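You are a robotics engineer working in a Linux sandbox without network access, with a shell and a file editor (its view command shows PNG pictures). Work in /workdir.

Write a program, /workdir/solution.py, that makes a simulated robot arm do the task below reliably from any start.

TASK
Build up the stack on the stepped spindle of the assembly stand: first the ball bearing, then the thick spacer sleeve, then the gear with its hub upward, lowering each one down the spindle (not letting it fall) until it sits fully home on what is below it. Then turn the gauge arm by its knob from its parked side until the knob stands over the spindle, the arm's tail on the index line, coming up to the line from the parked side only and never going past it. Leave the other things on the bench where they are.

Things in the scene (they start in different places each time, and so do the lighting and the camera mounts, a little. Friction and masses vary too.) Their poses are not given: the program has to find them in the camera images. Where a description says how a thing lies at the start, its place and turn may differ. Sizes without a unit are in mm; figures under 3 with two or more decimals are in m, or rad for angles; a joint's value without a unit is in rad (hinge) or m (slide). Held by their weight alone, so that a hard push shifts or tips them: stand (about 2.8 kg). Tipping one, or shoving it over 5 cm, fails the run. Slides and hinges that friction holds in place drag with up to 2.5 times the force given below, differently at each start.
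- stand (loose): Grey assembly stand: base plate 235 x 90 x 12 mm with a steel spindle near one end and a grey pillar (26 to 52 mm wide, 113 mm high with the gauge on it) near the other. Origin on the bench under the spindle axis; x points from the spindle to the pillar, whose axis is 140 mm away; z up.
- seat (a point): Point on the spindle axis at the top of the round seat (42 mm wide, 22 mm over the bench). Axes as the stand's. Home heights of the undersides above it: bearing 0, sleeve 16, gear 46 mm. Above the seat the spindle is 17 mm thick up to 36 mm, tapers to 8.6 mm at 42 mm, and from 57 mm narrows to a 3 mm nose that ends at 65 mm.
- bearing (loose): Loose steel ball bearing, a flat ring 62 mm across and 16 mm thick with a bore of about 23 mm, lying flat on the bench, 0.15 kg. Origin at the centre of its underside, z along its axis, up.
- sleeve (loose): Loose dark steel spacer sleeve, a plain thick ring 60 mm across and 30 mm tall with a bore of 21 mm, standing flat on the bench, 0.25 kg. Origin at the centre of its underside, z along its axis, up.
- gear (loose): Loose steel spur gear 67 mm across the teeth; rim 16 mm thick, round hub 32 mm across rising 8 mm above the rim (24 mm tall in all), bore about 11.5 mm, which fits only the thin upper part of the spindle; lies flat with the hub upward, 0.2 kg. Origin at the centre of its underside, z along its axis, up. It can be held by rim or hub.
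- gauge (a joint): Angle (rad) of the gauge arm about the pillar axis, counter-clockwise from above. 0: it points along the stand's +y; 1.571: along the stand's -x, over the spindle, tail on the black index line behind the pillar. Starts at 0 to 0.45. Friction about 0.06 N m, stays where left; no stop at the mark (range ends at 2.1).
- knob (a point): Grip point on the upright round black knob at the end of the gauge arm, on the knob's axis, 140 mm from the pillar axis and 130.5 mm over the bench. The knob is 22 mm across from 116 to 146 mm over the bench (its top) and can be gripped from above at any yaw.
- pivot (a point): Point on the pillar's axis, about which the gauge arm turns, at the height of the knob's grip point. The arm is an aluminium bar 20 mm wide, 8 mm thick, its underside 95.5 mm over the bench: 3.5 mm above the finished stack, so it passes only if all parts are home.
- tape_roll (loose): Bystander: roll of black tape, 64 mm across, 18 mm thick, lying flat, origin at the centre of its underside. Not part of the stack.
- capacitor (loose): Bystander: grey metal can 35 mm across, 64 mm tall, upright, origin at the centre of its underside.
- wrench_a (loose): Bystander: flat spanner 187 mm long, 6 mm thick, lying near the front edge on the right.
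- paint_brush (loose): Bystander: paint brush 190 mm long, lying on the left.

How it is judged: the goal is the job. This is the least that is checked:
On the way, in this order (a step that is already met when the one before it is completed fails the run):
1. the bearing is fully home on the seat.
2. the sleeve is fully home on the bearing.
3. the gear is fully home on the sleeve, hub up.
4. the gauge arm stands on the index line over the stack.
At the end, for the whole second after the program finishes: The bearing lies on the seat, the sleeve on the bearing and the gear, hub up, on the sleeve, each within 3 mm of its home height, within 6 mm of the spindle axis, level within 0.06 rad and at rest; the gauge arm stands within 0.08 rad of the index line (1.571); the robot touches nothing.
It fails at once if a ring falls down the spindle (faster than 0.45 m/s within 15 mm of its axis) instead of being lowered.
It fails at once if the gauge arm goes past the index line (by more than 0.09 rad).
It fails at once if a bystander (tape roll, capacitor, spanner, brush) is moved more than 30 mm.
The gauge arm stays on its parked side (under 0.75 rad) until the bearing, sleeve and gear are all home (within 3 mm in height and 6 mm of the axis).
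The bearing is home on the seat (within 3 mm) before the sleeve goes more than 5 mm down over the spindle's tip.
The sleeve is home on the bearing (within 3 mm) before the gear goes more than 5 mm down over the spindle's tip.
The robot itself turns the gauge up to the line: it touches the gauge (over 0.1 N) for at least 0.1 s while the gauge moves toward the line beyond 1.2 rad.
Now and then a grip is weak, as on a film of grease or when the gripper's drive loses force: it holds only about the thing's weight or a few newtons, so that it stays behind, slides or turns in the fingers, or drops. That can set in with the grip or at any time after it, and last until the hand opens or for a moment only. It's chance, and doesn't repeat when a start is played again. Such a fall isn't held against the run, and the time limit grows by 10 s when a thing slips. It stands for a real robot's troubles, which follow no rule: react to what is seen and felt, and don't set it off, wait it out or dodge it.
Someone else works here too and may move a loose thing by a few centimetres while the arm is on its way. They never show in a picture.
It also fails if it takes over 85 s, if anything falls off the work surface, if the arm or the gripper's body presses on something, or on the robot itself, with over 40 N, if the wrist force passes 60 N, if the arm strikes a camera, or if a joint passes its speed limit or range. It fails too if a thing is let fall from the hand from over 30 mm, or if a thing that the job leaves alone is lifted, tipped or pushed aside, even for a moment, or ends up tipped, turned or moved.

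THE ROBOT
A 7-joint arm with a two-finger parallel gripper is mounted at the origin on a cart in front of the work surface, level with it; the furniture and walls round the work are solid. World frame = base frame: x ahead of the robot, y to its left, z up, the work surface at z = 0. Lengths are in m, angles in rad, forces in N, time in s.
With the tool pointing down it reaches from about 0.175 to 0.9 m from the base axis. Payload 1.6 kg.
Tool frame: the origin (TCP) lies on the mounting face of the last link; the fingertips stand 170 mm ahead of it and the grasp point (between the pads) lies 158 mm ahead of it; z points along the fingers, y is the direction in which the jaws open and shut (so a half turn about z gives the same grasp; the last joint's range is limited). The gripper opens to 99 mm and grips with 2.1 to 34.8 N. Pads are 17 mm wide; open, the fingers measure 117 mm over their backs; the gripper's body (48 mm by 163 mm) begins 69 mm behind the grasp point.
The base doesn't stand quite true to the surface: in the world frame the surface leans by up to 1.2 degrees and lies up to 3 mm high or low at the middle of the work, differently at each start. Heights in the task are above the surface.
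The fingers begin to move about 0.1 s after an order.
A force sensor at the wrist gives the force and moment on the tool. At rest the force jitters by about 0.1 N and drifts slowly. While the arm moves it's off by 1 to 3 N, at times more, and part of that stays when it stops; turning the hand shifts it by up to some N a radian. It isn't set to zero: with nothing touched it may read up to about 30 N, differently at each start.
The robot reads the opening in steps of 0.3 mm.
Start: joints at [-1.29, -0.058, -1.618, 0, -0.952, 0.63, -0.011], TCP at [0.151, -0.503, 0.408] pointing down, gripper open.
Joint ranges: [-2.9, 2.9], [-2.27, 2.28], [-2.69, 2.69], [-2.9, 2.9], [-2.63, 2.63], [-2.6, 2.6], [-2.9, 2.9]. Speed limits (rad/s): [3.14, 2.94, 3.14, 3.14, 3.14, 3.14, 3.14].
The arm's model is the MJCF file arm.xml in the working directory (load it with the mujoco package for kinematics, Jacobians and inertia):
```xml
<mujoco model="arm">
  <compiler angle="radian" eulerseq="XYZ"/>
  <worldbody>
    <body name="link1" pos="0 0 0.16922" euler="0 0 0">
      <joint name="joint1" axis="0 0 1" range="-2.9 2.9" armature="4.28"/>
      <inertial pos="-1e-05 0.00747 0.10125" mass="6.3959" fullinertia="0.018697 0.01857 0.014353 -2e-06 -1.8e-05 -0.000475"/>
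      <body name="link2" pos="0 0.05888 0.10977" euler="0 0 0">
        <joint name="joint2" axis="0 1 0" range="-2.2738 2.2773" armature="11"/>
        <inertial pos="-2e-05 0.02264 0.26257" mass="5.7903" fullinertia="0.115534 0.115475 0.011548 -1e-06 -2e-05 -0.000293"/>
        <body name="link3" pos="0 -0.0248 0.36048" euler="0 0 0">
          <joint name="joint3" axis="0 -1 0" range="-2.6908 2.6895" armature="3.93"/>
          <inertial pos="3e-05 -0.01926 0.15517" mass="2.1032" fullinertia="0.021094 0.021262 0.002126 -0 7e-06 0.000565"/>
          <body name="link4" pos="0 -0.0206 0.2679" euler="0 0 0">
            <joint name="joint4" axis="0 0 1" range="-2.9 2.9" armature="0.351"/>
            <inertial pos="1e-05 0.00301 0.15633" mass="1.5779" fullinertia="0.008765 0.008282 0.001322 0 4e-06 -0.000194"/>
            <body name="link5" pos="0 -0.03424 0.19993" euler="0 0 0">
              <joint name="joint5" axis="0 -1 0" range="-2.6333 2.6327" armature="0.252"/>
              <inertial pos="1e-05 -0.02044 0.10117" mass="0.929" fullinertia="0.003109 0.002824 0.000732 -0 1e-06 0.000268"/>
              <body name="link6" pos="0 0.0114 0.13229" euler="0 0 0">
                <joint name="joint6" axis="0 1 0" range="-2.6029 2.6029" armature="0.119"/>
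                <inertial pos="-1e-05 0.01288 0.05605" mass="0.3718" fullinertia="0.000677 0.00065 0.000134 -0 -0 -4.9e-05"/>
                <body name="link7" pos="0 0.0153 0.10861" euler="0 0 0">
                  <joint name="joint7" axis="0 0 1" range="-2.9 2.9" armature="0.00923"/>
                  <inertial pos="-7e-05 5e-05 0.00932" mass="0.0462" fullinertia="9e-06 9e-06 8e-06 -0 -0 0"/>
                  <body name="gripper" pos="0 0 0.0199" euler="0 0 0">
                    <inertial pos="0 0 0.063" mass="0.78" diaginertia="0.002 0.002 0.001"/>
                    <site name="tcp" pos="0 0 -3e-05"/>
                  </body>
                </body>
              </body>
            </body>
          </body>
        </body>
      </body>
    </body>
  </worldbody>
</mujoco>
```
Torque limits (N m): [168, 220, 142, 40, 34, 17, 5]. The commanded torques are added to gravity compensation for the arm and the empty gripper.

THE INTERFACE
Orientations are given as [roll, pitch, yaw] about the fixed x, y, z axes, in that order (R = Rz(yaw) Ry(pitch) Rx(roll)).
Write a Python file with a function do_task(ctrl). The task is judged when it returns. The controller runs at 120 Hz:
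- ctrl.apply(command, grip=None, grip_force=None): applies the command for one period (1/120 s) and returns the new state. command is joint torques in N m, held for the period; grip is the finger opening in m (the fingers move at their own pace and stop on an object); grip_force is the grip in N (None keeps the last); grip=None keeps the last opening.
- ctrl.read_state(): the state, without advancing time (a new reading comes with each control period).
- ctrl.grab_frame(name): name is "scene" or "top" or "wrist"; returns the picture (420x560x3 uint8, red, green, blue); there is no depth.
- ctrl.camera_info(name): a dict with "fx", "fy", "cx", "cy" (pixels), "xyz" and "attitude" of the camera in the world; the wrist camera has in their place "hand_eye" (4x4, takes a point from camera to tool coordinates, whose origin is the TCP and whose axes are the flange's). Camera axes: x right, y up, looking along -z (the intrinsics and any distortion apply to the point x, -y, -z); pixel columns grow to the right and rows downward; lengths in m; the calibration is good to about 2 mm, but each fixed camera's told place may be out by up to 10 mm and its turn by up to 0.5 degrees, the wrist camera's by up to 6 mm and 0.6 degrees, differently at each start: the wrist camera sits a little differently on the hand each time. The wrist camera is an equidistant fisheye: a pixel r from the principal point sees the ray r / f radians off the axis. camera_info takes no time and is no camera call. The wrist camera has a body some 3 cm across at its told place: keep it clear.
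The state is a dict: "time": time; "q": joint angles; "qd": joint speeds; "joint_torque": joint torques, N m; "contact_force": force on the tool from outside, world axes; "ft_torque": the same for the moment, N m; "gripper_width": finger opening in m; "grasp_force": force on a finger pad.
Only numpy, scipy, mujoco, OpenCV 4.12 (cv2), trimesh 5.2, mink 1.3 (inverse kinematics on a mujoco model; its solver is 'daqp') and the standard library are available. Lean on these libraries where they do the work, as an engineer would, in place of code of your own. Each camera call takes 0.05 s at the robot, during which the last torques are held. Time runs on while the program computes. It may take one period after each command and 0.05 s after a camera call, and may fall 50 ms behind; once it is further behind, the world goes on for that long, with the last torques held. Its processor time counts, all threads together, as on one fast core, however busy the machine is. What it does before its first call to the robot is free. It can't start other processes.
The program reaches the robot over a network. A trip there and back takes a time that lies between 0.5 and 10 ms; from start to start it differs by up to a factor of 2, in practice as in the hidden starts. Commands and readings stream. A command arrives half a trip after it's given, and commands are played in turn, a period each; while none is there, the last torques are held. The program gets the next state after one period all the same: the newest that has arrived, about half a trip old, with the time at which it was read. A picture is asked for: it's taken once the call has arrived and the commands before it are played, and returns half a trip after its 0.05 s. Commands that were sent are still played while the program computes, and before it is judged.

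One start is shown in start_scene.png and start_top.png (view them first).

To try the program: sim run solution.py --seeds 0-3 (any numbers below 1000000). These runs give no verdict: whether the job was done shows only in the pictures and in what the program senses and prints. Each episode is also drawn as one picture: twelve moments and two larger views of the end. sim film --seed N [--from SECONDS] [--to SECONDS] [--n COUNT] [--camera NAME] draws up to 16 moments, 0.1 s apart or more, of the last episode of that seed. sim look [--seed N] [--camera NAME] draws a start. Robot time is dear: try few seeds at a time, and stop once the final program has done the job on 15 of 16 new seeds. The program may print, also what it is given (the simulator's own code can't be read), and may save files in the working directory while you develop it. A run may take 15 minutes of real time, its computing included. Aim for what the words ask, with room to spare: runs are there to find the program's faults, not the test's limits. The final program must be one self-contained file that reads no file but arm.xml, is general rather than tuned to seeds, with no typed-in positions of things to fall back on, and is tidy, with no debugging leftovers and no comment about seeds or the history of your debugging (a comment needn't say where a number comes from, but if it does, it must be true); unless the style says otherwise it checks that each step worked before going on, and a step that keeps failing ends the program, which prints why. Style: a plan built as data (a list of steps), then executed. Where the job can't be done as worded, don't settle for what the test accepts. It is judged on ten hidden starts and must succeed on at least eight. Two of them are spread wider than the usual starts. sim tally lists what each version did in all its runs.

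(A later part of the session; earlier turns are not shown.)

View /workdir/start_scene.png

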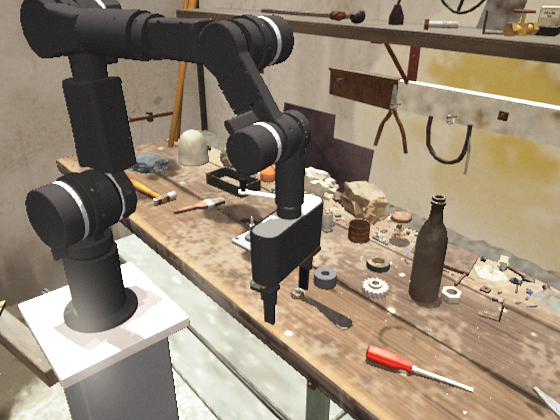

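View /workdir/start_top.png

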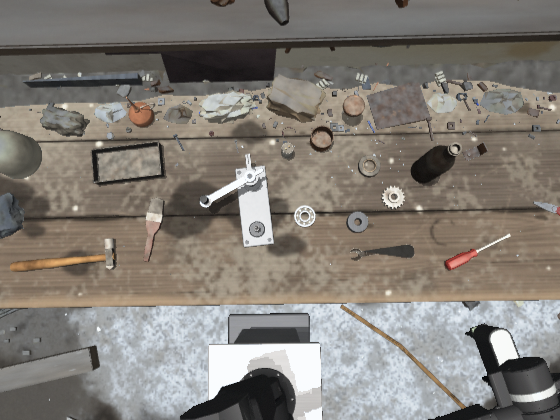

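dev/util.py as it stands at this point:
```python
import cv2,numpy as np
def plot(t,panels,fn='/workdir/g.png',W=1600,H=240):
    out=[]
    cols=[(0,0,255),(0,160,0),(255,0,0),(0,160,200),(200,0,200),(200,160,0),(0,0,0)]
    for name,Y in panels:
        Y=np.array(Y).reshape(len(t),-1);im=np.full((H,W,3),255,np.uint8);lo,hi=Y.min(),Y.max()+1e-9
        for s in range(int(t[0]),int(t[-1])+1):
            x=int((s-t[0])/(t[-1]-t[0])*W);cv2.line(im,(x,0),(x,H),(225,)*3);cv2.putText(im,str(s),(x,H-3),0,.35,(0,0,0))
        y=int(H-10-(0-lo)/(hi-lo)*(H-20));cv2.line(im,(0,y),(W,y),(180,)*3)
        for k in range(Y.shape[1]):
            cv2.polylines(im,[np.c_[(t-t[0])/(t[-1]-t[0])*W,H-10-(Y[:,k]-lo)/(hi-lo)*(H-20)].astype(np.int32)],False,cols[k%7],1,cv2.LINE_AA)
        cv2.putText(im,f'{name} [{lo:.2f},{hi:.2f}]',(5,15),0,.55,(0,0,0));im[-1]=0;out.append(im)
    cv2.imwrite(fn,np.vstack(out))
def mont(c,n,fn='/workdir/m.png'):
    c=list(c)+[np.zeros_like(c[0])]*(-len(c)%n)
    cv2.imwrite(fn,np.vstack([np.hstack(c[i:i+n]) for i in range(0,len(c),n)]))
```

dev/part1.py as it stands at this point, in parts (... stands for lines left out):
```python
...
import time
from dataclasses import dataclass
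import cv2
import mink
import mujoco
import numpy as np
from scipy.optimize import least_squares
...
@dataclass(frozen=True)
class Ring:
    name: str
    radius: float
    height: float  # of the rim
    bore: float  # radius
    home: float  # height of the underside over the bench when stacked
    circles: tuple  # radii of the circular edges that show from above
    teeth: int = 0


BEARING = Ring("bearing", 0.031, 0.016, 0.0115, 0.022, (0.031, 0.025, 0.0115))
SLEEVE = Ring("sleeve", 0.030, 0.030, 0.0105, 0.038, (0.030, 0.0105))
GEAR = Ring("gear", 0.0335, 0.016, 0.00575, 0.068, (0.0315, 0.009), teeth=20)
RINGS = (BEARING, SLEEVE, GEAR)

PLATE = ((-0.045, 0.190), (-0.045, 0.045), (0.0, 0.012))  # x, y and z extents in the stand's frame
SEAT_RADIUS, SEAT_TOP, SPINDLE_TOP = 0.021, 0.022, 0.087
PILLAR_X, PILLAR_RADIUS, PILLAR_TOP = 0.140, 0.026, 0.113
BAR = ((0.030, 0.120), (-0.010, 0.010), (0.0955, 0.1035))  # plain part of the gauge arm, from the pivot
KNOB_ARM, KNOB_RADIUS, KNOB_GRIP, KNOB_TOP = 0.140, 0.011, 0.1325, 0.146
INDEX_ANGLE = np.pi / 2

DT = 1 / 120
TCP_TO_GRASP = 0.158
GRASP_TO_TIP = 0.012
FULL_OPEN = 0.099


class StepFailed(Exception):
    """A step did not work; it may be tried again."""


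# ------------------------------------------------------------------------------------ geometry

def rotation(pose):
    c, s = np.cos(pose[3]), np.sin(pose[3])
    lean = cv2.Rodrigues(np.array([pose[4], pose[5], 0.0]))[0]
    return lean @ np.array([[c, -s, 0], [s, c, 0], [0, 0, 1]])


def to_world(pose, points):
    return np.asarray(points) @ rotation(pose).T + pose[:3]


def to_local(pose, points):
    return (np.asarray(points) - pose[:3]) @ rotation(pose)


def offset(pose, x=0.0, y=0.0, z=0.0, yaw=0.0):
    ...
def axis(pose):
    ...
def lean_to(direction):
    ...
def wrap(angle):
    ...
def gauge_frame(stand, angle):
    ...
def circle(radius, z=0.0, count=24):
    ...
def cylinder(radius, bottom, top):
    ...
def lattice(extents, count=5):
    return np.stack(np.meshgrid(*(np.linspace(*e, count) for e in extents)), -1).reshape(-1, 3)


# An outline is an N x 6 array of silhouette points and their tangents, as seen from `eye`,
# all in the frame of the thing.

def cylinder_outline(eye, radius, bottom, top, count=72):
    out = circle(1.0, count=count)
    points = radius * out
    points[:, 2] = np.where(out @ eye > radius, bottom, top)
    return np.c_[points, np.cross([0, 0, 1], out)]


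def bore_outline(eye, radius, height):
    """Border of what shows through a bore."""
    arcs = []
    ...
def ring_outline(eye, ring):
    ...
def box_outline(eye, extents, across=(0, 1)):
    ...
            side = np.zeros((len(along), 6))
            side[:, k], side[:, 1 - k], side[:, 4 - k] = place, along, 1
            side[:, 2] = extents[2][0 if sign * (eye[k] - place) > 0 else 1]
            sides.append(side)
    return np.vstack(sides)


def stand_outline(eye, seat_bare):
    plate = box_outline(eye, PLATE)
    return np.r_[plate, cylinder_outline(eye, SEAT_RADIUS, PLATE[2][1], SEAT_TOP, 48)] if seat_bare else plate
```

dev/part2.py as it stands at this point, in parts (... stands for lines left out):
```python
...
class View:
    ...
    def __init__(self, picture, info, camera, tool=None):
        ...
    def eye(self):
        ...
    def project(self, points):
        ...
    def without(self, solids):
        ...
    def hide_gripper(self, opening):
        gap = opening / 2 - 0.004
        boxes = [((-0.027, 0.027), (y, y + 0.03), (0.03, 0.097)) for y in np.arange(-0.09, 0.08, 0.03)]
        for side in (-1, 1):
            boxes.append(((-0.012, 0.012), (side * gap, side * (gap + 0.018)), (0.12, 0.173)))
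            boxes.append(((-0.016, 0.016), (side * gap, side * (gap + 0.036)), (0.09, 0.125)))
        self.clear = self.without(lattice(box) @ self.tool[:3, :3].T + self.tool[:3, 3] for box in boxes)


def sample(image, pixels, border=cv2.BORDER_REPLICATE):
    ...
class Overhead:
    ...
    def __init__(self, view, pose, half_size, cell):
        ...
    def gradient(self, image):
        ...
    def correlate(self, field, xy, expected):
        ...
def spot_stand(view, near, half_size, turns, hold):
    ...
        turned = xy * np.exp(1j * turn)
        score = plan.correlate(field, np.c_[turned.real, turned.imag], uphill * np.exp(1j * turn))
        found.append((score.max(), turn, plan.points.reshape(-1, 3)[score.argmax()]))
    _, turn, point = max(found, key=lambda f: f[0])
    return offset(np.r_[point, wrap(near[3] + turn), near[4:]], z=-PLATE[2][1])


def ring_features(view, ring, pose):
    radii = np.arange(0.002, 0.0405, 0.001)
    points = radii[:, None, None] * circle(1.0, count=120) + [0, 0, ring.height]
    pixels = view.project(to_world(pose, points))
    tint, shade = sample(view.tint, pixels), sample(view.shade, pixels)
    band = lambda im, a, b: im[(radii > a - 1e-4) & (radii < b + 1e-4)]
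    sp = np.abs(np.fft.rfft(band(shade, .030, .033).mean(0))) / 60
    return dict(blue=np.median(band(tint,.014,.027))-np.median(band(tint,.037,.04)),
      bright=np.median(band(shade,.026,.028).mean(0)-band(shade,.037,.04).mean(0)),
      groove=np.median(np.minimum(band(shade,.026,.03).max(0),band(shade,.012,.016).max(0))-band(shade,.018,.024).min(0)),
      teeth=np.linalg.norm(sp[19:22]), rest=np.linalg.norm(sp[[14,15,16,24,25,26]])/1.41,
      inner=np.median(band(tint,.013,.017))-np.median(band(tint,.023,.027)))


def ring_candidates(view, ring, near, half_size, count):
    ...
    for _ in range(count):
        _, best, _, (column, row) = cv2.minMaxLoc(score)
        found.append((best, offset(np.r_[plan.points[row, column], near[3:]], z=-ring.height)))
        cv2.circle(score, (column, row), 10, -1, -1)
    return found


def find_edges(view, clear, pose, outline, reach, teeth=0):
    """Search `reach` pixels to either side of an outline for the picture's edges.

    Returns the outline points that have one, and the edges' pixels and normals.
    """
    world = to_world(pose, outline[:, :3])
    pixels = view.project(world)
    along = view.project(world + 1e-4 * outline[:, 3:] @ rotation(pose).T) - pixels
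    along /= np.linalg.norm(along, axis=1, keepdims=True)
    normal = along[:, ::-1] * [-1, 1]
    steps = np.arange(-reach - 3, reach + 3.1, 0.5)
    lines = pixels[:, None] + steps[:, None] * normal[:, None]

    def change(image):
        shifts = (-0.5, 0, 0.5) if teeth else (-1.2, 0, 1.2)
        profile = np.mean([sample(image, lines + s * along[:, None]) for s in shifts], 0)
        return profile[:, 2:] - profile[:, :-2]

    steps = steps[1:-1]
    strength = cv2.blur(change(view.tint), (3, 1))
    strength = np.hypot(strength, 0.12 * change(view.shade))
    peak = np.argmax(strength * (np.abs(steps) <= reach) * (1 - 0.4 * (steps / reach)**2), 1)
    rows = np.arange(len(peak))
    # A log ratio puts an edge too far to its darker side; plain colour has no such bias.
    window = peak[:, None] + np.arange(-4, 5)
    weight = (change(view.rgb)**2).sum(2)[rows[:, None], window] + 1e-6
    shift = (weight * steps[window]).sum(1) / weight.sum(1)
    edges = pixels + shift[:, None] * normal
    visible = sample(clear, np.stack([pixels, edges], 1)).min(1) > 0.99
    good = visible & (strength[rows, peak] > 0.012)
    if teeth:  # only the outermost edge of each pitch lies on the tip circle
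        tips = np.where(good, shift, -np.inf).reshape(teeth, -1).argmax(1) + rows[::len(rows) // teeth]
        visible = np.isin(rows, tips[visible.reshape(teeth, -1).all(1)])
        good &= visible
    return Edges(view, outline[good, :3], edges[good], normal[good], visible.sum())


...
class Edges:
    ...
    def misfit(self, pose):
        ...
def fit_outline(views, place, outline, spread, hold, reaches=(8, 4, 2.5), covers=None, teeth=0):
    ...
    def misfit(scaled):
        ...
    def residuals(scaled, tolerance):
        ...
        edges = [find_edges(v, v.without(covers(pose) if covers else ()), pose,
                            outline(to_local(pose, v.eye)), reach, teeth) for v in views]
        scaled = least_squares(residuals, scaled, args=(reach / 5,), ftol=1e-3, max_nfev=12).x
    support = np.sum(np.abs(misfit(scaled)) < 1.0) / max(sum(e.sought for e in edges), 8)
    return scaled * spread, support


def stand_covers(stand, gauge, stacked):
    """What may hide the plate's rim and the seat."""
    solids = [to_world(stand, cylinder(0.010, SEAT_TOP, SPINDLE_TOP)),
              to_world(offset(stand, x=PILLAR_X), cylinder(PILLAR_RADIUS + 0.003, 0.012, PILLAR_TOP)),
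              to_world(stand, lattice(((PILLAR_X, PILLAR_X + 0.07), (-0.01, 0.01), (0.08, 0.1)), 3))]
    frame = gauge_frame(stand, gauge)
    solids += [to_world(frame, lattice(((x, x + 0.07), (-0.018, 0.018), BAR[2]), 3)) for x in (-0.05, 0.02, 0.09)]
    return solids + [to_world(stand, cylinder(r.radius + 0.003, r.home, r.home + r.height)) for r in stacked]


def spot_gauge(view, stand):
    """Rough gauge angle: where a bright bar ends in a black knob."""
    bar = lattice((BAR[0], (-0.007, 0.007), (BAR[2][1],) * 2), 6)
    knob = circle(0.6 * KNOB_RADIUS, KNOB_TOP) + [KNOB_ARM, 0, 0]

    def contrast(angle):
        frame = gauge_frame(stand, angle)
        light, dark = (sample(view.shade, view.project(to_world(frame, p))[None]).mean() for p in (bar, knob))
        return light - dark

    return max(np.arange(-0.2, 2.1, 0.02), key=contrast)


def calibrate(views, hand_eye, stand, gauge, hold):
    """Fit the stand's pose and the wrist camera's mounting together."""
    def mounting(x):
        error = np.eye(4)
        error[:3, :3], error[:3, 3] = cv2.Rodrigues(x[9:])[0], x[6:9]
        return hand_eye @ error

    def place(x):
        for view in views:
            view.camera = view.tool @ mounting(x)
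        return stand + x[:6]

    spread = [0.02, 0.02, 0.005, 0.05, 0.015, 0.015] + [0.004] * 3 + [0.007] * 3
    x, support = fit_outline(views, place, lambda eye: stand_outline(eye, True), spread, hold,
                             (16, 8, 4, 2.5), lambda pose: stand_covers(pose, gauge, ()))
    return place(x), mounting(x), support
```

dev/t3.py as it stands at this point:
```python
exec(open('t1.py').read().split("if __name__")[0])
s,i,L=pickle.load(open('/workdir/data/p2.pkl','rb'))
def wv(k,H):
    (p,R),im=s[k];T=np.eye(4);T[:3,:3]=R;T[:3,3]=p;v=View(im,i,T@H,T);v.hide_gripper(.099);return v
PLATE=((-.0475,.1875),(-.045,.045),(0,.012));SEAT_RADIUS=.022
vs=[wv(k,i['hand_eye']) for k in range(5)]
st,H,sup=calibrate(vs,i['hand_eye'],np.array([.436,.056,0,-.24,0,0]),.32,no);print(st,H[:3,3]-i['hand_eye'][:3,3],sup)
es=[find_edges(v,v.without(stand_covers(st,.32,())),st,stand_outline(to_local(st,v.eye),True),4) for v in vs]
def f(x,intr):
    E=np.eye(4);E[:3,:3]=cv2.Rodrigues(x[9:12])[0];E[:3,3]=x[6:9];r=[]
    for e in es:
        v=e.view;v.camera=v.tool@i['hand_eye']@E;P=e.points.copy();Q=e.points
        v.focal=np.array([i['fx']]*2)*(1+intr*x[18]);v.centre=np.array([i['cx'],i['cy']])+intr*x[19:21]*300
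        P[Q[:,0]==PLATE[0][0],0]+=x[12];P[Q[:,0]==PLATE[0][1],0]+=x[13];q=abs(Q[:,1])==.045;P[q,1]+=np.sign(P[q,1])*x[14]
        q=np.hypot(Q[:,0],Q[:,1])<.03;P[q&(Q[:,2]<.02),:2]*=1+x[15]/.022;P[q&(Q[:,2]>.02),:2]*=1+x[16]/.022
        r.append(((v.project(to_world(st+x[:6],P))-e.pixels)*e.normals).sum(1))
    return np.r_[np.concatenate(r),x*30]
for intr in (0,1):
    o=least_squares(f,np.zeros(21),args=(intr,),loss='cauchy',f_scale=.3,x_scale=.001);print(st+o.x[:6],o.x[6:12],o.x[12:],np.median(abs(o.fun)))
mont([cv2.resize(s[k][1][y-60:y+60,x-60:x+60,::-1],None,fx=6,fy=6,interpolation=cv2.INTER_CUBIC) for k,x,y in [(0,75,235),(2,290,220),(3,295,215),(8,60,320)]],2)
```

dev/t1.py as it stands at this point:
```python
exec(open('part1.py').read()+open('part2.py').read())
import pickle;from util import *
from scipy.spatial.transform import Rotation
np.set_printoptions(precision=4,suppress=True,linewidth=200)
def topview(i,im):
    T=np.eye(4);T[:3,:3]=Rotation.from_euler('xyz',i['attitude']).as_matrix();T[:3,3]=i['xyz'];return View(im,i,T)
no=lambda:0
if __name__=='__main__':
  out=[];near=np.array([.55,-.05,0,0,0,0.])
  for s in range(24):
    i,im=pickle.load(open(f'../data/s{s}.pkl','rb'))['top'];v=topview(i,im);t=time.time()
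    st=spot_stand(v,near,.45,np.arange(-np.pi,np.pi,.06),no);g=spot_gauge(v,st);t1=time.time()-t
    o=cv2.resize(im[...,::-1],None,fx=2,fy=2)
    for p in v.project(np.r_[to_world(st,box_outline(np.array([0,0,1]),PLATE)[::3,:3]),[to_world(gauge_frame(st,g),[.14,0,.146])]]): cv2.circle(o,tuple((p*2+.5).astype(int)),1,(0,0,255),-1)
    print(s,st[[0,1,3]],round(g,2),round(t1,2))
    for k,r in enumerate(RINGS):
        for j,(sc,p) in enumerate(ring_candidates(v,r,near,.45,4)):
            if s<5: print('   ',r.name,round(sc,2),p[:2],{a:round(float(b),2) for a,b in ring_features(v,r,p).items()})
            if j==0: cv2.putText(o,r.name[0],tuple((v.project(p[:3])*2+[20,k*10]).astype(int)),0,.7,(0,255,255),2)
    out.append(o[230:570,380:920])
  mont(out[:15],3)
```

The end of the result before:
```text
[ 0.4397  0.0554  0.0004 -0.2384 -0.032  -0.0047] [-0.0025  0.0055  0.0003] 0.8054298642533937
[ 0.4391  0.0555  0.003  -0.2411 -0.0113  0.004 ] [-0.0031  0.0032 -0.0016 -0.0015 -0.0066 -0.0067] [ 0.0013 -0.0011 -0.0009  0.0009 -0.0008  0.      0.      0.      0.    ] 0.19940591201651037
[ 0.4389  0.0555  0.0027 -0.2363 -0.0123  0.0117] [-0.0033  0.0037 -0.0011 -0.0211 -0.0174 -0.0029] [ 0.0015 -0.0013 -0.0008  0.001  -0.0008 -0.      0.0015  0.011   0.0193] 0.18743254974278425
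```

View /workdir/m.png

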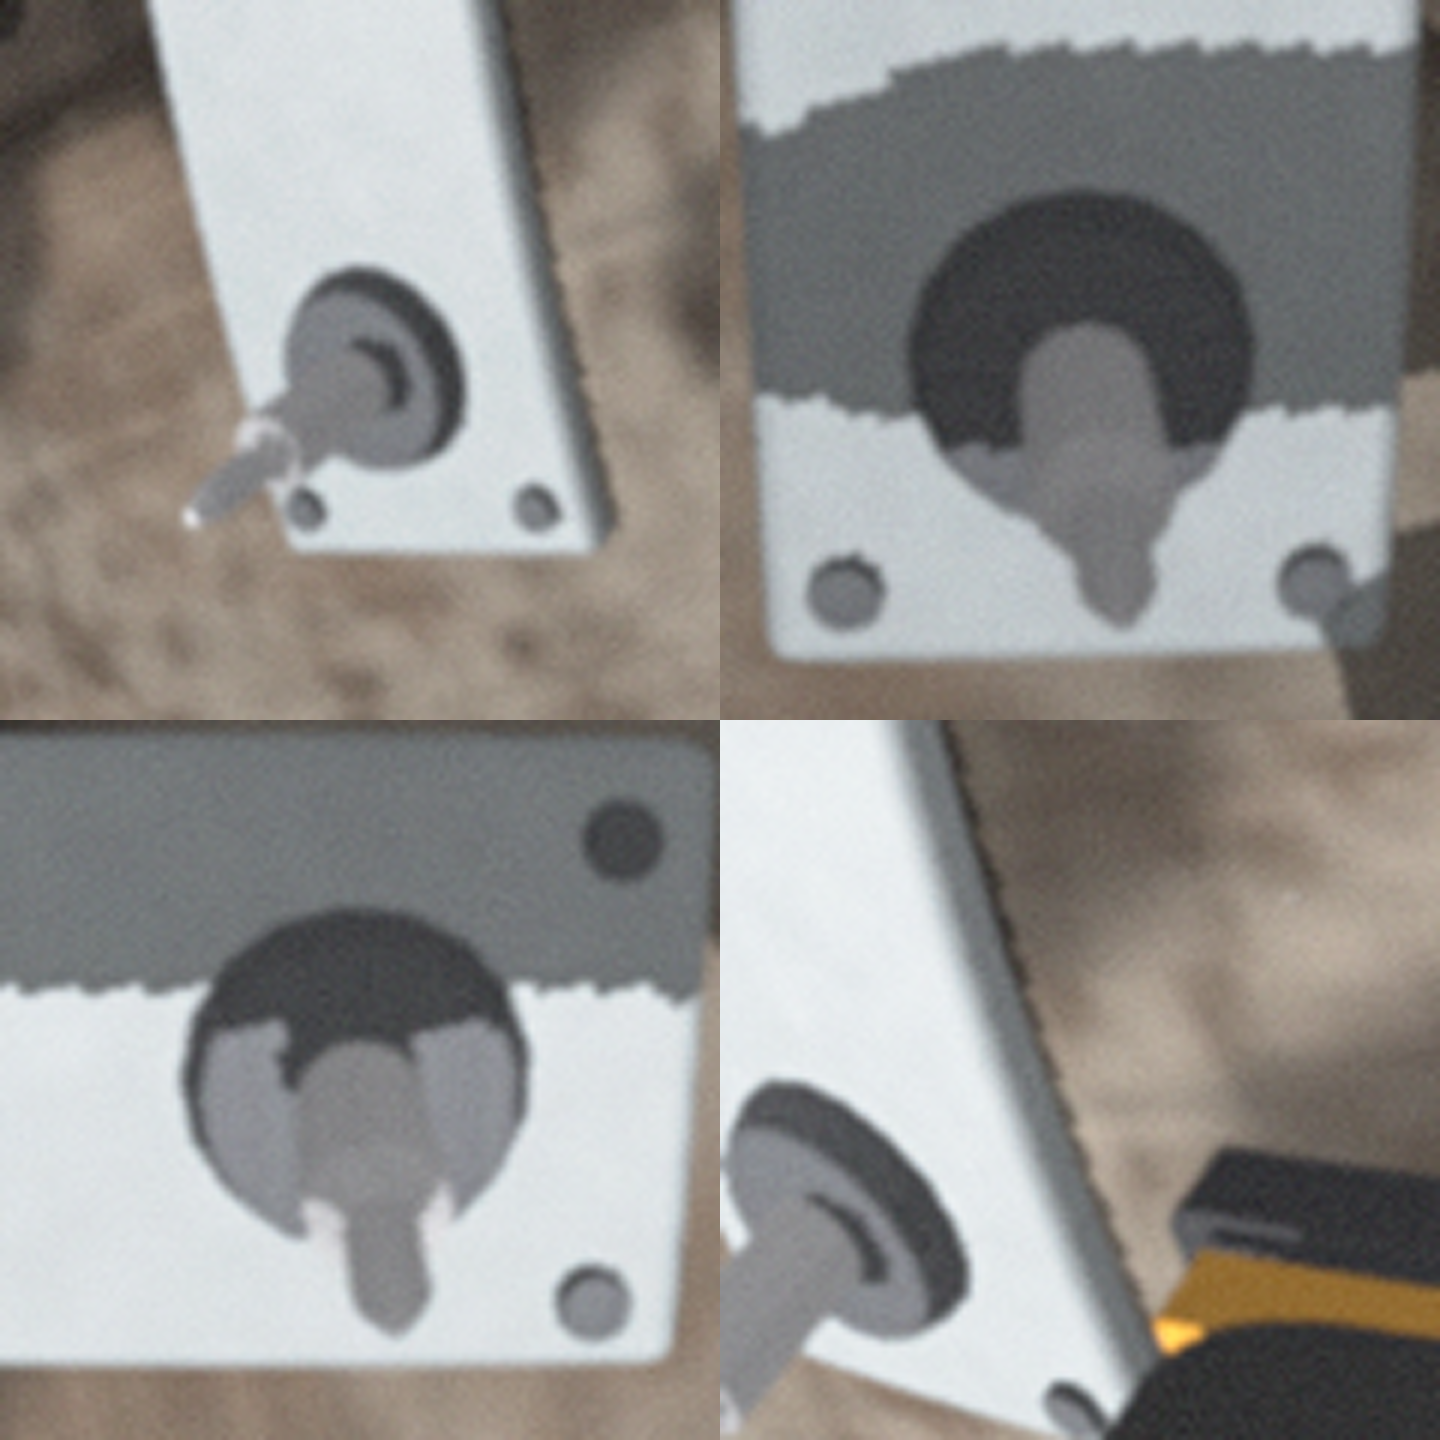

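```bash
cd /workdir/dev; python - <<'E'
import re
a=open('part1.py').read()
a=a.replace('''    circles: tuple  # radii of the circular edges that show from above
''','').replace(", (0.031, 0.025, 0.0115))",")").replace(", (0.030, 0.0105))",")").replace(" (0.0315, 0.009),","")
a=a.replace('''PLATE = ((-0.045, 0.190), (-0.045, 0.045), (0.0, 0.012))  # x, y and z extents in the stand's frame
SEAT_RADIUS, SEAT_TOP, SPINDLE_TOP = 0.021, 0.022, 0.087
''','''PLATE = ((-0.0464, 0.1864), (-0.0440, 0.0440), (0.0, 0.012))  # x, y and z extents, inside the chamfer
BOLTS = [(x, y, 0.0) for x in (-0.035, 0.175) for y in (-0.033, 0.033)]
BOLT_RADIUS, BOLT_TOP = 0.0052, 0.015
SEAT_RADIUS, SEAT_FLARE, SEAT_TOP, SPINDLE_TOP = 0.021, 0.002, 0.022, 0.087
''')
a=a.replace('''def cylinder_outline(eye, radius, bottom, top, count=72):
    out = circle(1.0, count=count)
    points = radius * out
    points[:, 2] = np.where(out @ eye > radius, bottom, top)
''','''def cylinder_outline(eye, radius, bottom, top, count=72, flare=0.0):
    out = circle(1.0, count=count)
    wall_shows = (out @ eye - radius) * (top - bottom) + flare * (eye[2] - top) > 0
    points = np.where(wall_shows[:, None], circle(radius + flare, bottom, count), circle(radius, top, count))
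''')
a=a[:a.index('def stand_outline')]+'''def stand_outline(eye):
    plate_top = PLATE[2][1]
    bolts = [cylinder_outline(eye - b, BOLT_RADIUS, plate_top, BOLT_TOP, 20) + [*b, 0, 0, 0] for b in BOLTS]
    seat = cylinder_outline(eye, SEAT_RADIUS, plate_top, SEAT_TOP, flare=SEAT_FLARE)
    return np.vstack([box_outline(eye, PLATE), seat, *bolts])


'''
open('part1.py','w').write(a)
b=open('part2.py').read()
b=b.replace("lambda eye: stand_outline(eye, True)","stand_outline")
i,j=b.index('def ring_features'),b.index('def find_edges')
b=b[:i]+'''def identify_ring(view, face):
    """Which ring, if any, has its upper face at this pose."""
    radii = np.arange(41)  # mm
    pixels = view.project(to_world(face, 1e-3 * radii[:, None, None] * circle(1.0, count=120)))
    tint, shade = sample(view.tint, pixels), sample(view.shade, pixels)
    bench = np.percentile(sample(view.tint, view.project(to_world(face, circle(0.07, count=60)))[None]), 30)
    blue = np.median(tint[18:28]) - bench
    groove = np.median(np.minimum(shade[26:31].max(0), shade[12:17].max(0)) - shade[18:25].min(0))
    ripple = np.abs(np.fft.rfft(shade[30:34].mean(0))) / 60
    teeth = np.linalg.norm(ripple[GEAR.teeth - 1:GEAR.teeth + 2])
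    other = np.linalg.norm(ripple[GEAR.teeth + np.array([-6, -5, -4, 4, 5, 6])]) / np.sqrt(2)
    even = abs(np.median(tint[13:18]) - np.median(tint[23:28])) < 0.035
    FEAT.append((blue,groove,teeth,other,even))
    if blue < 0.05 or not even:
        return None
    if teeth > max(0.03, 2 * other):
        return GEAR
    if groove > 0.1:
        return BEARING
    return SLEEVE if blue > 0.13 else None


def round_places(view, near, half_size, count):
    """Poses in the plane of `near` where a ring's rim and bore show best, the best first."""
    plan = Overhead(view, near, half_size, 0.002)
    gradients = plan.gradient(plan.tint), 0.2 * plan.gradient(plan.shade)
    field = sum(g**2 for g in gradients) / (sum(np.abs(g)**2 for g in gradients) + 0.012**2)
    xy = np.r_[circle(0.031, count=90), circle(0.010, count=30)][:, :2]
    score = plan.correlate(field, xy, np.exp(2j * np.arctan2(xy[:, 1], xy[:, 0])))
    for _ in range(count):
        _, best, _, (column, row) = cv2.minMaxLoc(score)
        if best < 0.2:
            return
        yield np.r_[plan.points[row, column], near[3:]]
        cv2.circle(score, (column, row), 8, -1, -1)


'''+b[j:]
b=b.replace('''def stand_covers''','''def fit_ring(views, ring, guess, spread, hold, reaches=(8, 4, 2.5)):
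    """Refine a ring's pose. `spread` is its uncertainty sideways, in height and in lean."""
    side, height, lean = spread

    def place(x):
        return guess + np.insert(x, 3, 0.0)

    x, support = fit_outline(views, place, lambda eye: ring_outline(eye, ring),
                             [side, side, height, lean, lean], hold, reaches, teeth=ring.teeth)
    return place(x), support


def spot_ring(view, ring, near, half_size, hold):
    """Pose of a ring that lies about as high as `near` and within `half_size` of it, or None."""
    for face in round_places(view, offset(near, z=ring.height), half_size, 8):
        pose, support = offset(face, z=-ring.height), 1.0
        if view.tool is not None:
            pose, support = fit_ring([view], ring, pose, (0.01, 0.01, 0.05), hold)
        if support > 0.45 and identify_ring(view, offset(pose, z=ring.height)) is ring:
            return pose
    return None


def spot_tall_clutter(view, near, half_size):
    """Points on large near-black things such as a bottle, taken to be taller than the hand."""
    plan = Overhead(view, near, half_size, 0.008)
    dark = np.uint8(plan.shade < np.median(plan.shade) - 0.9)
    return plan.points[cv2.morphologyEx(dark, cv2.MORPH_OPEN, np.ones((5, 5))) > 0] + [0, 0, 0.3]


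def stand_covers''')
b=b.replace("return max(np.arange(-0.2, 2.1, 0.02), key=contrast)","return max(angles, key=contrast)").replace("def spot_gauge(view, stand):","def spot_gauge(view, stand, angles):")
b=b.replace("(0.03, 0.097))","(0.03, 0.090))")
open('part2.py','w').write(b)
E
cat > part3.py <<'E'
# -------------------------------------------------------------------------------------- motion

class Arm:
    """Computed-torque control of the hand.

    A hand pose has its origin at the grasp point, z up along the tool, y along the jaws' travel
    and the wrist camera on its +x side.
    """

    HAND_TO_TOOL = np.diag([-1.0, 1.0, -1.0])
    BANDWIDTH = np.array([18, 18, 18, 22, 22, 24, 32.0])
    TORQUE_LIMIT = 0.7 * np.array([168, 220, 142, 40, 34, 17, 5])
    JOINT_SPEED = 2.2

    def __init__(self, ctrl):
        self.model = mujoco.MjModel.from_xml_path("arm.xml")
        self.model.opt.gravity[:] = 0  # the robot compensates for gravity itself
        self.data = mujoco.MjData(self.model)
        self.config = mink.Configuration(self.model)
        self.reach_task = mink.FrameTask("tcp", "site", position_cost=1.0, orientation_cost=1.0)
        self.posture_task = mink.PostureTask(self.model, cost=0.05 * np.eye(7)[5])  # joint 6 is the spare one
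        self.ctrl = ctrl
        self.state = ctrl.read_state()
        self.q_ref, self.v_ref, self.integral = self.state["q"].copy(), np.zeros(7), np.zeros(7)
        self.config.update(self.q_ref)
        self.posture_task.set_target(self.q_ref)
        self.target = self.hand_pose()
        self.force = self.state["contact_force"].copy()
        self.opening, self.grip_force = FULL_OPEN, GRIP_FORCE
        self.stepped_at = time.process_time()

    @property
    def width(self):
        return self.state["gripper_width"]

    def tool_frame(self):
        self.data.qpos[:] = self.state["q"]
        mujoco.mj_kinematics(self.model, self.data)
        frame = np.eye(4)
        frame[:3, :3], frame[:3, 3] = self.data.site_xmat[0].reshape(3, 3), self.data.site_xpos[0]
        return frame

    def hand_pose(self):
        tool = self.tool_frame()
        pose = np.r_[tool[:3, 3] + TCP_TO_GRASP * tool[:3, 2], 0.0, lean_to(-tool[:3, 2])]
        x, y, _ = -tool[:3, 0] @ rotation(pose)
        pose[3] = np.arctan2(y, x)
        return pose

    def step(self, target=None):
        """Run one control period toward a hand pose, or hold the last one."""
        if target is not None:
            self.target = target.copy()
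            self.reach_task.set_target(mink.SE3.from_rotation_and_translation(
                mink.SO3.from_matrix(rotation(target) @ self.HAND_TO_TOOL), to_world(target, [0, 0, TCP_TO_GRASP])))
            for _ in range(2):
                self.config.integrate_inplace(mink.solve_ik(
                    self.config, [self.reach_task, self.posture_task], DT, "daqp", damping=1e-8, limits=[]), DT)
        q = self.config.q
        v = (q - self.q_ref) / DT
        error = self.q_ref - 0.5 * DT * self.v_ref - self.state["q"]
        self.integral += 5 * DT * np.clip(error, -0.004, 0.004)
        self.data.qpos[:], self.data.qvel[:] = self.state["q"], v
        self.data.qacc[:] = (np.clip((v - self.v_ref) / DT, -15, 15) + self.BANDWIDTH**2 * (error + self.integral)
                             + 1.7 * self.BANDWIDTH * (self.v_ref - self.state["qd"]))
        mujoco.mj_inverse(self.model, self.data)
        self.q_ref, self.v_ref = q, v
        torque = np.clip(self.data.qfrc_inverse, -self.TORQUE_LIMIT, self.TORQUE_LIMIT)
        self.state = self.ctrl.apply(torque, self.opening, self.grip_force)
        self.force += 0.3 * (self.state["contact_force"] - self.force)
        self.stepped_at = time.process_time()

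    def hold(self):
        """Keep the control loop running during a long computation."""
        if time.process_time() - self.stepped_at > 0.8 * DT:
            self.step()

    def wait(self, seconds):
        for _ in range(round(seconds / DT)):
            self.step()

    def move(self, *waypoints, speed=0.6, acceleration=2.5, abort=None):
        """Move through hand poses by overlapping minimum-jerk legs. False if `abort()` ended the move."""
        points = np.array([self.target, *waypoints])
        legs = np.diff(points, axis=0)
        length = np.linalg.norm(legs[:, :3], axis=1) + 0.3 * np.linalg.norm(legs[:, 4:], axis=1)
        swing = 2 * np.tan(np.diff(np.arctan2(points[:, 1], points[:, 0])) / 2)
        turn = np.max(np.abs([swing, legs[:, 3] - swing, legs[:, 3]]), axis=0)
        spans = np.max([1.875 * length / speed, np.sqrt(5.8 * length / acceleration),
                        1.875 * turn / self.JOINT_SPEED, np.sqrt(5.8 * turn / 12)], axis=0).clip(0.1)
        starts = np.r_[0, np.cumsum(spans[:-1] - 0.4 * np.minimum(spans[:-1], spans[1:]))]
        clock, rate = 0.0, 1.0
        while clock < starts[-1] + spans[-1] and rate > 0:
            if rate < 1 or (abort and abort()):
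                rate -= DT / 0.2
            clock += rate * DT
            u = np.clip((clock - starts) / spans, 0, 1)
            self.step(points[0] + u**3 * (10 - 15 * u + 6 * u**2) @ legs)
        return rate == 1

    def descend(self, distance, speed, slow_from, give_way=False):
        """Go down the hand's axis until something bears a few newtons; True if so.

        With `give_way` the hand yields to sideways forces, so that the spindle can guide a ring.
        """
        self.wait(0.08)
        zero, up, pose = self.force.copy(), axis(self.target), self.target.copy()
        travelled, velocity, pressed_for, free_for = 0.0, 0.0, 0.0, np.inf
        for _ in range(round(8 / DT)):
            force = self.force - zero
            push = force @ up
            pressed_for, free_for = (pressed_for + DT, 0.0) if push > 4 else (0.0, free_for + DT)
            if travelled >= distance or pressed_for > 0.15:
                break
            if free_for < 0.2:
                velocity = CREEP * np.clip(1 - push / 7, -1.5, 1)
            else:
                braking = np.sqrt(CREEP**2 + 0.8 * max(slow_from - travelled, 0))
                velocity = min(velocity + 0.5 * DT, speed, braking)
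            side = force - push * up
            excess = np.clip(np.linalg.norm(side) - 2.0, 0, 6) * give_way
            pose[:3] += DT * (0.003 * excess * side / (np.linalg.norm(side) + 1e-9) - velocity * up)
            travelled += velocity * DT
            self.step(pose)
        return travelled < distance

    def set_jaws(self, opening):
        """Order an opening and wait until the fingers have stopped."""
        self.opening = opening
        self.wait(0.15)
        for _ in range(20):
            before = self.width
            self.wait(0.06)
            if abs(self.width - before) < 0.0005:
                break


E
cat > part4.py <<'E'
# ------------------------------------------------------------------------------------- the job

class Job:
    """What is known about the bench, and the actions that the plan is made of."""

    def __init__(self, ctrl):
        self.arm = Arm(ctrl)
        self.ctrl = ctrl
        self.parking = self.arm.target.copy()
        self.hand_eye = np.array(ctrl.camera_info("wrist")["hand_eye"])
        self.stand = self.gauge = self.tall_clutter = None
        self.places = {}  # where each ring was last known to be
        self.stacked = []
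        self.in_hand = None  # origin of the held ring in the hand's frame

    # Looking

    def top_view(self):
        info = self.ctrl.camera_info("top")
        camera = np.eye(4)
        camera[:3, :3], camera[:3, 3] = Rotation.from_euler("xyz", info["attitude"]).as_matrix(), info["xyz"]
        forward = -camera[:3, 2]
        middle = np.r_[camera[:3, 3] - forward * camera[2, 3] / forward[2], 0, 0, 0]
        return View(self.ctrl.grab_frame("top"), info, camera), middle

    def look(self):
        self.arm.wait(0.12)
        tool = self.arm.tool_frame()
        view = View(self.ctrl.grab_frame("wrist"), self.ctrl.camera_info("wrist"), tool @ self.hand_eye, tool)
        view.hide_gripper(self.arm.width)
        return view

    def update_stand(self, view):
        """Check that the stand is still in its place, and find it again if it is not."""
        def refine(guess):
            def place(x):
                return offset(guess, x[0], x[1], yaw=x[2])

            x, support = fit_outline([view], place, stand_outline, [0.01, 0.01, 0.05], self.arm.hold,
                                     covers=lambda pose: stand_covers(pose, self.gauge, self.stacked))
            dbg('stand',x*1e3,support)
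            return place(x), support

        pose, support = refine(self.stand)
        if support < 0.7:
            rough = spot_stand(view, self.stand, 0.28, np.arange(-0.5, 0.5, 0.04), self.arm.hold)
            pose, support = max((pose, support), refine(rough), key=lambda fit: fit[1])
        if support < 0.45:
            raise StepFailed("the stand is not in sight")
        self.stand = pose

    def update_gauge(self, view):
        rough = spot_gauge(view, self.stand, self.gauge + np.arange(-0.5, 0.5, 0.02))
        x, support = fit_outline([view], lambda x: gauge_frame(self.stand, rough + x[0]),
                                 lambda eye: box_outline(eye, BAR, across=(1,)), [0.1], self.arm.hold)
        self.gauge = rough + x[0]
        dbg('gauge',rough,self.gauge,support)

    def on_bench(self, pose):
        """The pose on the bench's surface under a given one."""
        x, y, _ = to_local(self.stand, pose[:3])
        return offset(self.stand, x, y)

    def height(self, pose):
        return to_local(self.stand, pose[:3])[2]

    def travel(self, goal):
        """Go to a hand pose, rising to the travelling height first."""
        rise = TRAVEL_HEIGHT - self.height(self.arm.target)
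        self.arm.move(*[offset(self.arm.target, z=rise)] * int(rise > 0.005), goal)

    def survey(self):
        view, middle = self.top_view()
        self.stand = spot_stand(view, middle, 0.45, np.arange(-1.2, 1.2, 0.06), self.arm.hold)
        self.gauge = spot_gauge(view, self.stand, np.arange(-0.1, 0.7, 0.02))
        self.tall_clutter = spot_tall_clutter(view, middle, 0.65)
        for ring in RINGS:
            self.places[ring] = spot_ring(view, ring, middle, 0.55, self.arm.hold)
            dbg(ring.name,self.places[ring])
            if self.places[ring] is None:
                raise StepFailed(f"the {ring.name} is not in sight")

    def measure_stand(self):
        views = []
        for x, y, z, yaw, *lean in CALIBRATION_POSES:
            self.arm.move(offset(self.stand, x, y, z, yaw) + [0, 0, 0, 0, *lean], speed=0.8)
            views.append(self.look())
        rough = spot_stand(views[1], self.stand, 0.28, np.arange(-0.4, 0.4, 0.04), self.arm.hold)
        self.gauge = spot_gauge(views[1], rough, np.arange(-0.1, 0.7, 0.02))
        stand, hand_eye, support = calibrate(views, self.hand_eye, rough, self.gauge, self.arm.hold)
        dbg('calib',stand,(hand_eye-self.hand_eye)[:3,3]*1e3,support,self.gauge)
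        if support < 0.75:
            self.stand = rough
            raise StepFailed("the views of the stand do not agree")
        self.stand, self.hand_eye = stand, hand_eye

    # Picking

    def grasp_yaw(self, ring, pose, view):
        """The turn of the hand that keeps fingers, body and camera clearest of other things."""
        solids = stand_covers(self.stand, self.gauge, self.stacked)
        solids += [to_world(self.stand, lattice(PLATE, 14)), self.tall_clutter,
                   to_world(offset(gauge_frame(self.stand, self.gauge), KNOB_ARM), circle(KNOB_RADIUS, KNOB_TOP))]
        solids += [to_world(self.places[r], circle(r.radius, r.height)) for r in RINGS if r is not ring]
        points = np.vstack(solids)
        points = points[np.linalg.norm(points[:, :2] - pose[:2], axis=1) < 0.16]
        tint = view.tint - np.median(sample(view.tint, view.project(to_world(pose, circle(0.06, count=60)))[None]))
        foreign = np.clip(tint - 0.05, 0, 0.1) * view.without([to_world(pose, cylinder(ring.radius + 0.003, 0, ring.height))])
        footprint = lattice(((-0.014, 0.014), (ring.radius + 0.004, ring.radius + 0.024), (0.004, 0.016)))
        footprint = np.r_[footprint, footprint * [1, -1, 1]]
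        # Centre x, half sizes in x and y, lowest height over the ring's underside, wanted clearance.
        parts = ((0, 0.010, ring.radius + JAW_GAP + 0.010, 0.002, 0.015), (0, 0.014, ring.radius + 0.035, 0.045, 0.015),
                 (0, 0.024, 0.082, 0.070, 0.04), (0.085, 0.018, 0.018, 0.125, 0.03))

        def cost(yaw):
            self.arm.hold()
            frame = np.r_[pose[:3], yaw, pose[4:]]
            x, y, z = to_local(frame, points).T
            total = 0.1 * abs(yaw - self.stand[3] - WORK_YAW)
            total += 10 * sample(foreign, view.project(to_world(frame, footprint))[None]).mean()
            for centre, half_x, half_y, lowest, wanted in parts:
                gaps = np.maximum(np.abs(x - centre) - half_x, np.abs(y) - half_y)[z > lowest]
                total += 3 * (1 - gaps.min(initial=wanted) / wanted)**2
            return total

        return min(np.arctan2(pose[1], pose[0]) + np.arange(-1.4, 2.45, 0.1), key=cost)

    def find_ring(self, ring):
        """Look for a ring from above its last known place, and failing that all over the bench."""
        for last_try in (False, True):
            near = self.on_bench(self.places[ring])
            self.travel(offset(offset(near, z=TRAVEL_HEIGHT, yaw=WORK_YAW), x=-0.04))
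            view = self.look()
            pose = spot_ring(view, ring, near, 0.16, self.arm.hold)
            if pose is not None:
                self.places[ring] = pose
                return pose, view
            if not last_try:
                self.arm.move(self.parking)
                view, middle = self.top_view()
                pose = spot_ring(view, ring, middle, 0.55, self.arm.hold)
            if pose is None:
                raise StepFailed(f"the {ring.name} is not in sight")
            self.places[ring] = pose

    def holds(self, ring):
        return abs(self.arm.width - 2 * ring.radius) < 0.005 and self.arm.opening == 0

    def pick(self, ring):
        arm = self.arm
        if self.holds(ring):
            return
        arm.opening = 2 * (ring.radius + JAW_GAP)
        pose, far_view = self.find_ring(ring)
        pose = self.on_bench(pose)
        pose,s0 = fit_ring([far_view], ring, pose, (0.01, 0.001, 1e-4), arm.hold)
        yaw = self.grasp_yaw(ring, pose, far_view)
        pose[3] = yaw
        above = ring.height + 0.015
        arm.move(offset(pose, z=GRIP_HEIGHT + above))
        view=self.look()
        p1,s1=fit_ring([view], ring, pose, (0.01, 0.005, 1e-4), arm.hold)
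        p2, support = fit_ring([far_view, view], ring, pose, (0.01, 0.005, 1e-4), arm.hold)
        dbg('pick',ring.name,pose,s0,'near',(p1-pose)[:3]*1e3,s1,'both',(p2-pose)[:3]*1e3,support,'h',self.height(p2)*1e3)
        pose=p2
        if support < 0.6:
            raise StepFailed(f"the {ring.name} has moved")
        self.places[ring] = pose
        arm.move(offset(pose, z=GRIP_HEIGHT + above))
        if arm.descend(above, 0.06, above - 0.003):
            dbg('touched')
            if to_local(pose, arm.hand_pose()[:3])[2] > GRIP_HEIGHT + 0.005:
                raise StepFailed("the fingers met something")
            arm.move(offset(arm.target, z=0.003))
        arm.set_jaws(0.0)
        dbg('grip',arm.width,arm.state['grasp_force'])
        if not self.holds(ring):
            raise StepFailed(f"the fingers missed the {ring.name}")
        self.in_hand = to_local(arm.hand_pose(), pose[:3]) * [1, 0, 1]

    def hand_over(self, x, y, z):
        """The hand pose that puts the held ring's origin at a point of the stand's frame."""
        return offset(offset(self.stand, x, y, z, WORK_YAW), *-self.in_hand)

    def check_hold(self, ring, view):
        guess = offset(self.arm.hand_pose(), *self.in_hand)
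        p5, s5 = fit_ring([view], ring, guess, (0.005, 0.005, 0.1), self.arm.hold)
        p3, s3 = fit_ring([view], ring, guess, (0.005, 0.005, 1e-4), self.arm.hold)
        dbg('hold',self.in_hand*1e3,to_local(guess,p3[:3])*1e3,s3,'tilt',to_local(guess,p5[:3])*1e3,axis(p5)@rotation(guess),s5,self.arm.width,self.arm.state['grasp_force'])

    def carry(self, ring):
        arm = self.arm

        def move(*waypoints):
            if not arm.move(*waypoints, speed=0.45, acceleration=1.5, abort=lambda: not self.holds(ring)):
                self.places[ring] = self.on_bench(arm.target)
                raise StepFailed(f"the {ring.name} slipped out")

        move(offset(arm.target, z=0.06), self.hand_over(*STAGING, CLEAR_HEIGHT))
        view = self.look()
        self.check_hold(ring, view)
        view.clear = view.without([to_world(offset(arm.target, *self.in_hand), cylinder(ring.radius + 0.002, 0, ring.height))])
        self.update_stand(view)
        move(self.hand_over(0, 0, CLEAR_HEIGHT))

    def lower(self, ring):
        arm = self.arm
        drop = CLEAR_HEIGHT - ring.home
        touched = arm.descend(drop + 0.006, 0.04, drop - 0.005, give_way=True)
        rest = to_local(self.stand, to_world(arm.hand_pose(), self.in_hand))
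        dbg('lower',touched,(rest-[0,0,ring.home])*1e3)
        if not touched or abs(rest[2] - ring.home) > 0.004:
            arm.move(offset(arm.target, z=CLEAR_HEIGHT - rest[2]), speed=0.1)
            raise StepFailed(f"the {ring.name} did not go home")
        arm.move(offset(arm.target, z=0.0005))
        arm.set_jaws(2 * (ring.radius + JAW_GAP))
        self.places[ring] = offset(self.stand, z=ring.home)
        self.stacked.append(ring)
        p,s=fit_ring([self.look()], ring, self.places[ring], (0.005, 0.005, 1e-4), arm.hold)
        dbg('home',to_local(self.places[ring],p[:3])*1e3,s)

    # The gauge

    def hand_at_knob(self, angle, height=KNOB_GRIP):
        """The jaws close along the knob's path, so a pad pushes it even when the grip is weak."""
        return offset(gauge_frame(self.stand, angle), KNOB_ARM, 0, height, -np.pi)

    def read_gauge(self):
        self.travel(offset(self.hand_at_knob(self.gauge, OVER_KNOB), x=-0.01))
        view = self.look()
        self.update_stand(view)
        self.update_gauge(view)

    def turn_gauge(self):
        arm = self.arm
        arm.move(offset(arm.target, z=OVER_KNOB - self.height(arm.target)))
        arm.opening = 0.06
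        self.read_gauge()
        arm.move(self.hand_at_knob(self.gauge, KNOB_GRIP + 0.032))
        if arm.descend(0.032, 0.06, 0.032):
            raise StepFailed("the fingers met something")
        arm.set_jaws(0.0)
        dbg('knob',arm.width,arm.state['grasp_force'])
        if abs(arm.width - 2 * KNOB_RADIUS) > 0.004:
            raise StepFailed("the fingers missed the knob")
        start, sweep = self.gauge, INDEX_ANGLE - 0.012 - self.gauge
        for u in np.linspace(0, 1, round((0.6 + 1.6 * sweep) / DT)):
            self.gauge = start + sweep * u**3 * (10 - 15 * u + 6 * u**2)
            arm.step(self.hand_at_knob(self.gauge))
        arm.set_jaws(0.06)
        arm.move(self.hand_at_knob(self.gauge, OVER_KNOB))
        self.read_gauge()


@dataclass(frozen=True)
class Step:
    """Actions done in order; if one fails, the step starts over."""
    name: str
    actions: tuple
    arguments: tuple = ()
    tries: int = 4


STACKING = (Job.pick, Job.carry, Job.lower)
PLAN = [
    Step("find the things", (Job.survey,)),
    Step("measure the stand", (Job.measure_stand,)),
    Step("stack the bearing", STACKING, (BEARING,)),
    Step("stack the sleeve", STACKING, (SLEEVE,)),
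    Step("stack the gear", STACKING, (GEAR,)),
    Step("turn the gauge", (Job.turn_gauge,)),
]


def run_step(job, step):
    for attempt in range(1, step.tries + 1):
        try:
            for action in step.actions:
                action(job, *step.arguments)
            return True
        except StepFailed as reason:
            print(f"{job.arm.state['time']:5.1f} s  {step.name}: try {attempt} failed, {reason}")
    return False


def do_task(ctrl):
    job = Job(ctrl)
    for step in PLAN:
        if not run_step(job, step):
            print(f"Stopped: could not {step.name}.")
            return
        print(f"{job.arm.state['time']:5.1f} s  {step.name}: done")
E
python - <<'E'
a=open('part1.py').read()
a=a.replace("least_squares\n","least_squares\nfrom scipy.spatial.transform import Rotation\n",1)
a=a.replace('''FULL_OPEN = 0.099
''','''FULL_OPEN = 0.099

GRIP_FORCE = 32.0
GRIP_HEIGHT = GRASP_TO_TIP + 0.003  # grasp point over a ring's underside
JAW_GAP = 0.009  # between an open finger and the ring
CREEP = 0.014  # m/s, where contact is expected
TRAVEL_HEIGHT = 0.14  # of the grasp point with an empty hand
OVER_KNOB = 0.19
CLEAR_HEIGHT = SPINDLE_TOP + 0.010  # of a ring's underside on its way over the spindle
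STAGING = (0.0, -0.095)  # beside the stand: the camera sees the held ring and the whole plate
WORK_YAW = 1.3  # of the hand, from the stand's x
CALIBRATION_POSES = (  # of the hand, from the stand
    (0.03, 0.06, 0.20, -1.2, 0.0, -0.25),
    (-0.01, 0.0, 0.19, 0.0, 0.0, -0.30),
    (0.03, -0.07, 0.16, WORK_YAW, 0.0, 0.25),
)
''')
open('part1.py','w').write(a)
E
cat > logger.py <<'E'

import pickle
FEAT=[]
np.set_printoptions(precision=3,suppress=True,linewidth=200)
_J=[None]
def dbg(*a): print('   %.1f'%_J[0].t,*[round(float(x),3) if isinstance(x,(float,np.floating)) else x for x in a])
class Rec:
    def __init__(s,c): s.c=c;s.log=[];s.t=0;s.frames=[]
    def __getattr__(s,n): return getattr(s.c,n)
    def apply(s,*a):
        r=s.c.apply(*a);s.t=r['time'];s.log.append(np.r_[r['time'],r['q'],r['contact_force'],r['gripper_width'],r['grasp_force'],r['qd'],s.job.arm.target]);return r
    def grab_frame(s,n):
        j=s.job;d=dict(t=s.t,name=n,info=s.c.camera_info(n),tool=j.arm.tool_frame(),H=j.hand_eye,w=j.arm.width,stand=j.stand,gauge=j.gauge,in_hand=j.in_hand,hand=j.arm.hand_pose(),n=len(j.stacked),places={r.name:p for r,p in j.places.items()})
        d['im']=s.c.grab_frame(n);s.frames.append(d);return d['im']
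_do=do_task;_init=Job.__init__
def _i(self,c): c.job=self;_init(self,c)
Job.__init__=_i
def do_task(ctrl):
    r=_J[0]=Rec(ctrl);k="%06d"%(ctrl.camera_info('top')['xyz'][0]*1e7%1e6);print('KEY',k)
    try: _do(r)
    finally: pickle.dump((r.frames,np.array(r.log)),open(f'/workdir/data/k{k}.pkl','wb'))
E
cat > go.sh <<'E'
cd /workdir; cat dev/part[1-4].py dev/logger.py $2 > dev/run.py; sim run dev/run.py --seeds $1 > dev/last.log; cat dev/last.log >> dev/all.log
python - <<'P'
import re,os
for s,k in re.findall(r'seed (\d+): .*?KEY (\d+)',open('/workdir/dev/last.log').read(),re.S):
    if os.path.exists(f'/workdir/data/k{k}.pkl'): os.rename(f'/workdir/data/k{k}.pkl',f'/workdir/data/r{s}.pkl')
P
cat dev/last.log
E
cat > base.py <<'E'
exec(''.join(open(f'/workdir/dev/part{i}.py').read() for i in (1,2,3,4)))
import pickle;from util import *
FEAT=[];dbg=print;no=lambda:0
np.set_printoptions(precision=4,suppress=True,linewidth=200)
def topview(i,im):
    T=np.eye(4);T[:3,:3]=Rotation.from_euler('xyz',i['attitude']).as_matrix();T[:3,3]=i['xyz'];return View(im,i,T)
def load(s): return pickle.load(open(f'/workdir/data/r{s}.pkl','rb'))
def wv(f,H=None):
    v=View(f['im'],f['info'],f['tool']@(f['H'] if H is None else H),f['tool']);v.hide_gripper(f['w']);return v
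E
cat > t4.py <<'E'
from base import *
near=np.array([.57,-.03,0,0,0,0.])
for s in range(24):
    v=topview(*pickle.load(open(f'../data/s{s}.pkl','rb'))['top']);o=[]
    for f in round_places(v,offset(near,z=.016),.55,8):
        r=identify_ring(v,f)
        if r or FEAT[-1][0]>.04: o.append((r.name[0] if r else '-')+str(np.round(np.array(FEAT[-1])*100).astype(int)))
    print(s,*sorted(o,reverse=True))
E
python t4.py
```

```text
0 s[ 20  -1   1   1 100] g[ 17   5   6   1 100] b[ 16  19   1   1 100] -[ 6 -2  1  1  0]
1 s[ 30  -1   1   1 100] g[  9   7   7   2 100] b[ 10  22   1   1 100] -[  6 -12   1   1   0]
2 s[ 33  -1   1   1 100] g[ 12  17   7   3 100] b[ 10  23   0   1 100] -[  7 -15   1   1   0]
3 s[ 28  -3   0   1 100] s[ 14   5   5   3 100] b[ 10  23   1   2 100] -[ 6 -4  1  2  0]
4 s[ 29  -2   1   2 100] b[ 13  19   1   1 100] -[ 7 -6  1  1  0] -[ 13   5   2   2 100]
5 s[ 29  -3   1   1 100] g[ 12   8   5   2 100] b[ 21  17   1   2 100] -[ 6 -5  1  1  0]
6 s[ 25  -2   1   1 100] g[  9   4   7   2 100] b[ 17  23   2   1 100] -[  7 -11   1   1   0]
7 s[ 26  -2   2   1 100] g[ 19   9  10   1 100] b[ 14  28   1   1 100] -[  6 -13   2   2   0]
8 s[ 24  -2   2   1 100] s[ 20   4   2   1 100] b[ 21  17   1   1 100] -[ 5 -4  1  1  0]
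9 s[ 24  -2   2   2 100] g[ 19   6   8   3 100] b[ 19  21   1   1 100] -[ 7 -6  0  1  0]
10 s[ 27  -2   1   1 100] s[ 14   7   3   1 100] b[  9  21   0   1 100] -[ 6 -7  0  1  0]
11 s[ 21  -2   1   1 100] g[ 17  11   7   1 100] b[ 17  28   1   1 100] -[  7 -11   1   1   0]
12 s[ 23  -3   1   2 100] g[ 19   9   8   1 100] b[ 17  21   1   2 100] -[  6 -11   1   1   0]
13 s[ 22  -2   1   1 100] g[ 17   3   8   2 100] b[ 16  22   1   1 100] -[ 5 -7  1  1  0]
14 s[ 21  -3   0   2 100] g[ 13   5   8   2 100] b[ 17  20   1   1 100] -[ 6 -6  1  1  0]
15 s[ 21  -2   1   1 100] g[ 19   5   9   1 100] b[ 17  17   1   1 100] -[ 6 -5  1  1  0]
16 s[ 22  -2   1   1 100] g[ 16  11   8   3 100] b[ 18  18   1   1 100] -[  7 -14   0   1   0]
17 s[ 28  -3   1   1 100] g[ 13   8   6   1 100] b[ 11  28   1   1 100] -[  6 -12   1   1   0]
18 s[ 24  -2   1   1 100] g[ 11   4   4   1 100] b[ 17  20   1   1 100] -[ 6 -9  1  1  0]
19 s[ 23  -1   2   1 100] g[ 10  11   6   2 100] b[ 17  24   1   1 100] -[ 7 -5  1  2  0]
20 s[ 22  -2   1   0 100] g[ 15  10   6   2 100] b[  9  28   1   1 100] -[  4 -11   1   1   0]
21 s[ 26  -3   1   1 100] b[ 17  22   1   1 100] -[ 6 -7  1  2  0] -[ 12   8   2   2 100] -[  5  28   1   1 100]
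22 s[ 23  -1   1   1 100] g[ 14   4   8   2 100] b[ 19  19   1   1 100] -[ 5 -2  1  1  0]
23 s[ 24  -1   0   1 100] g[  9  17   8   1 100] b[ 17  32   1   1 100] -[  5 -12   0   1   0]
```

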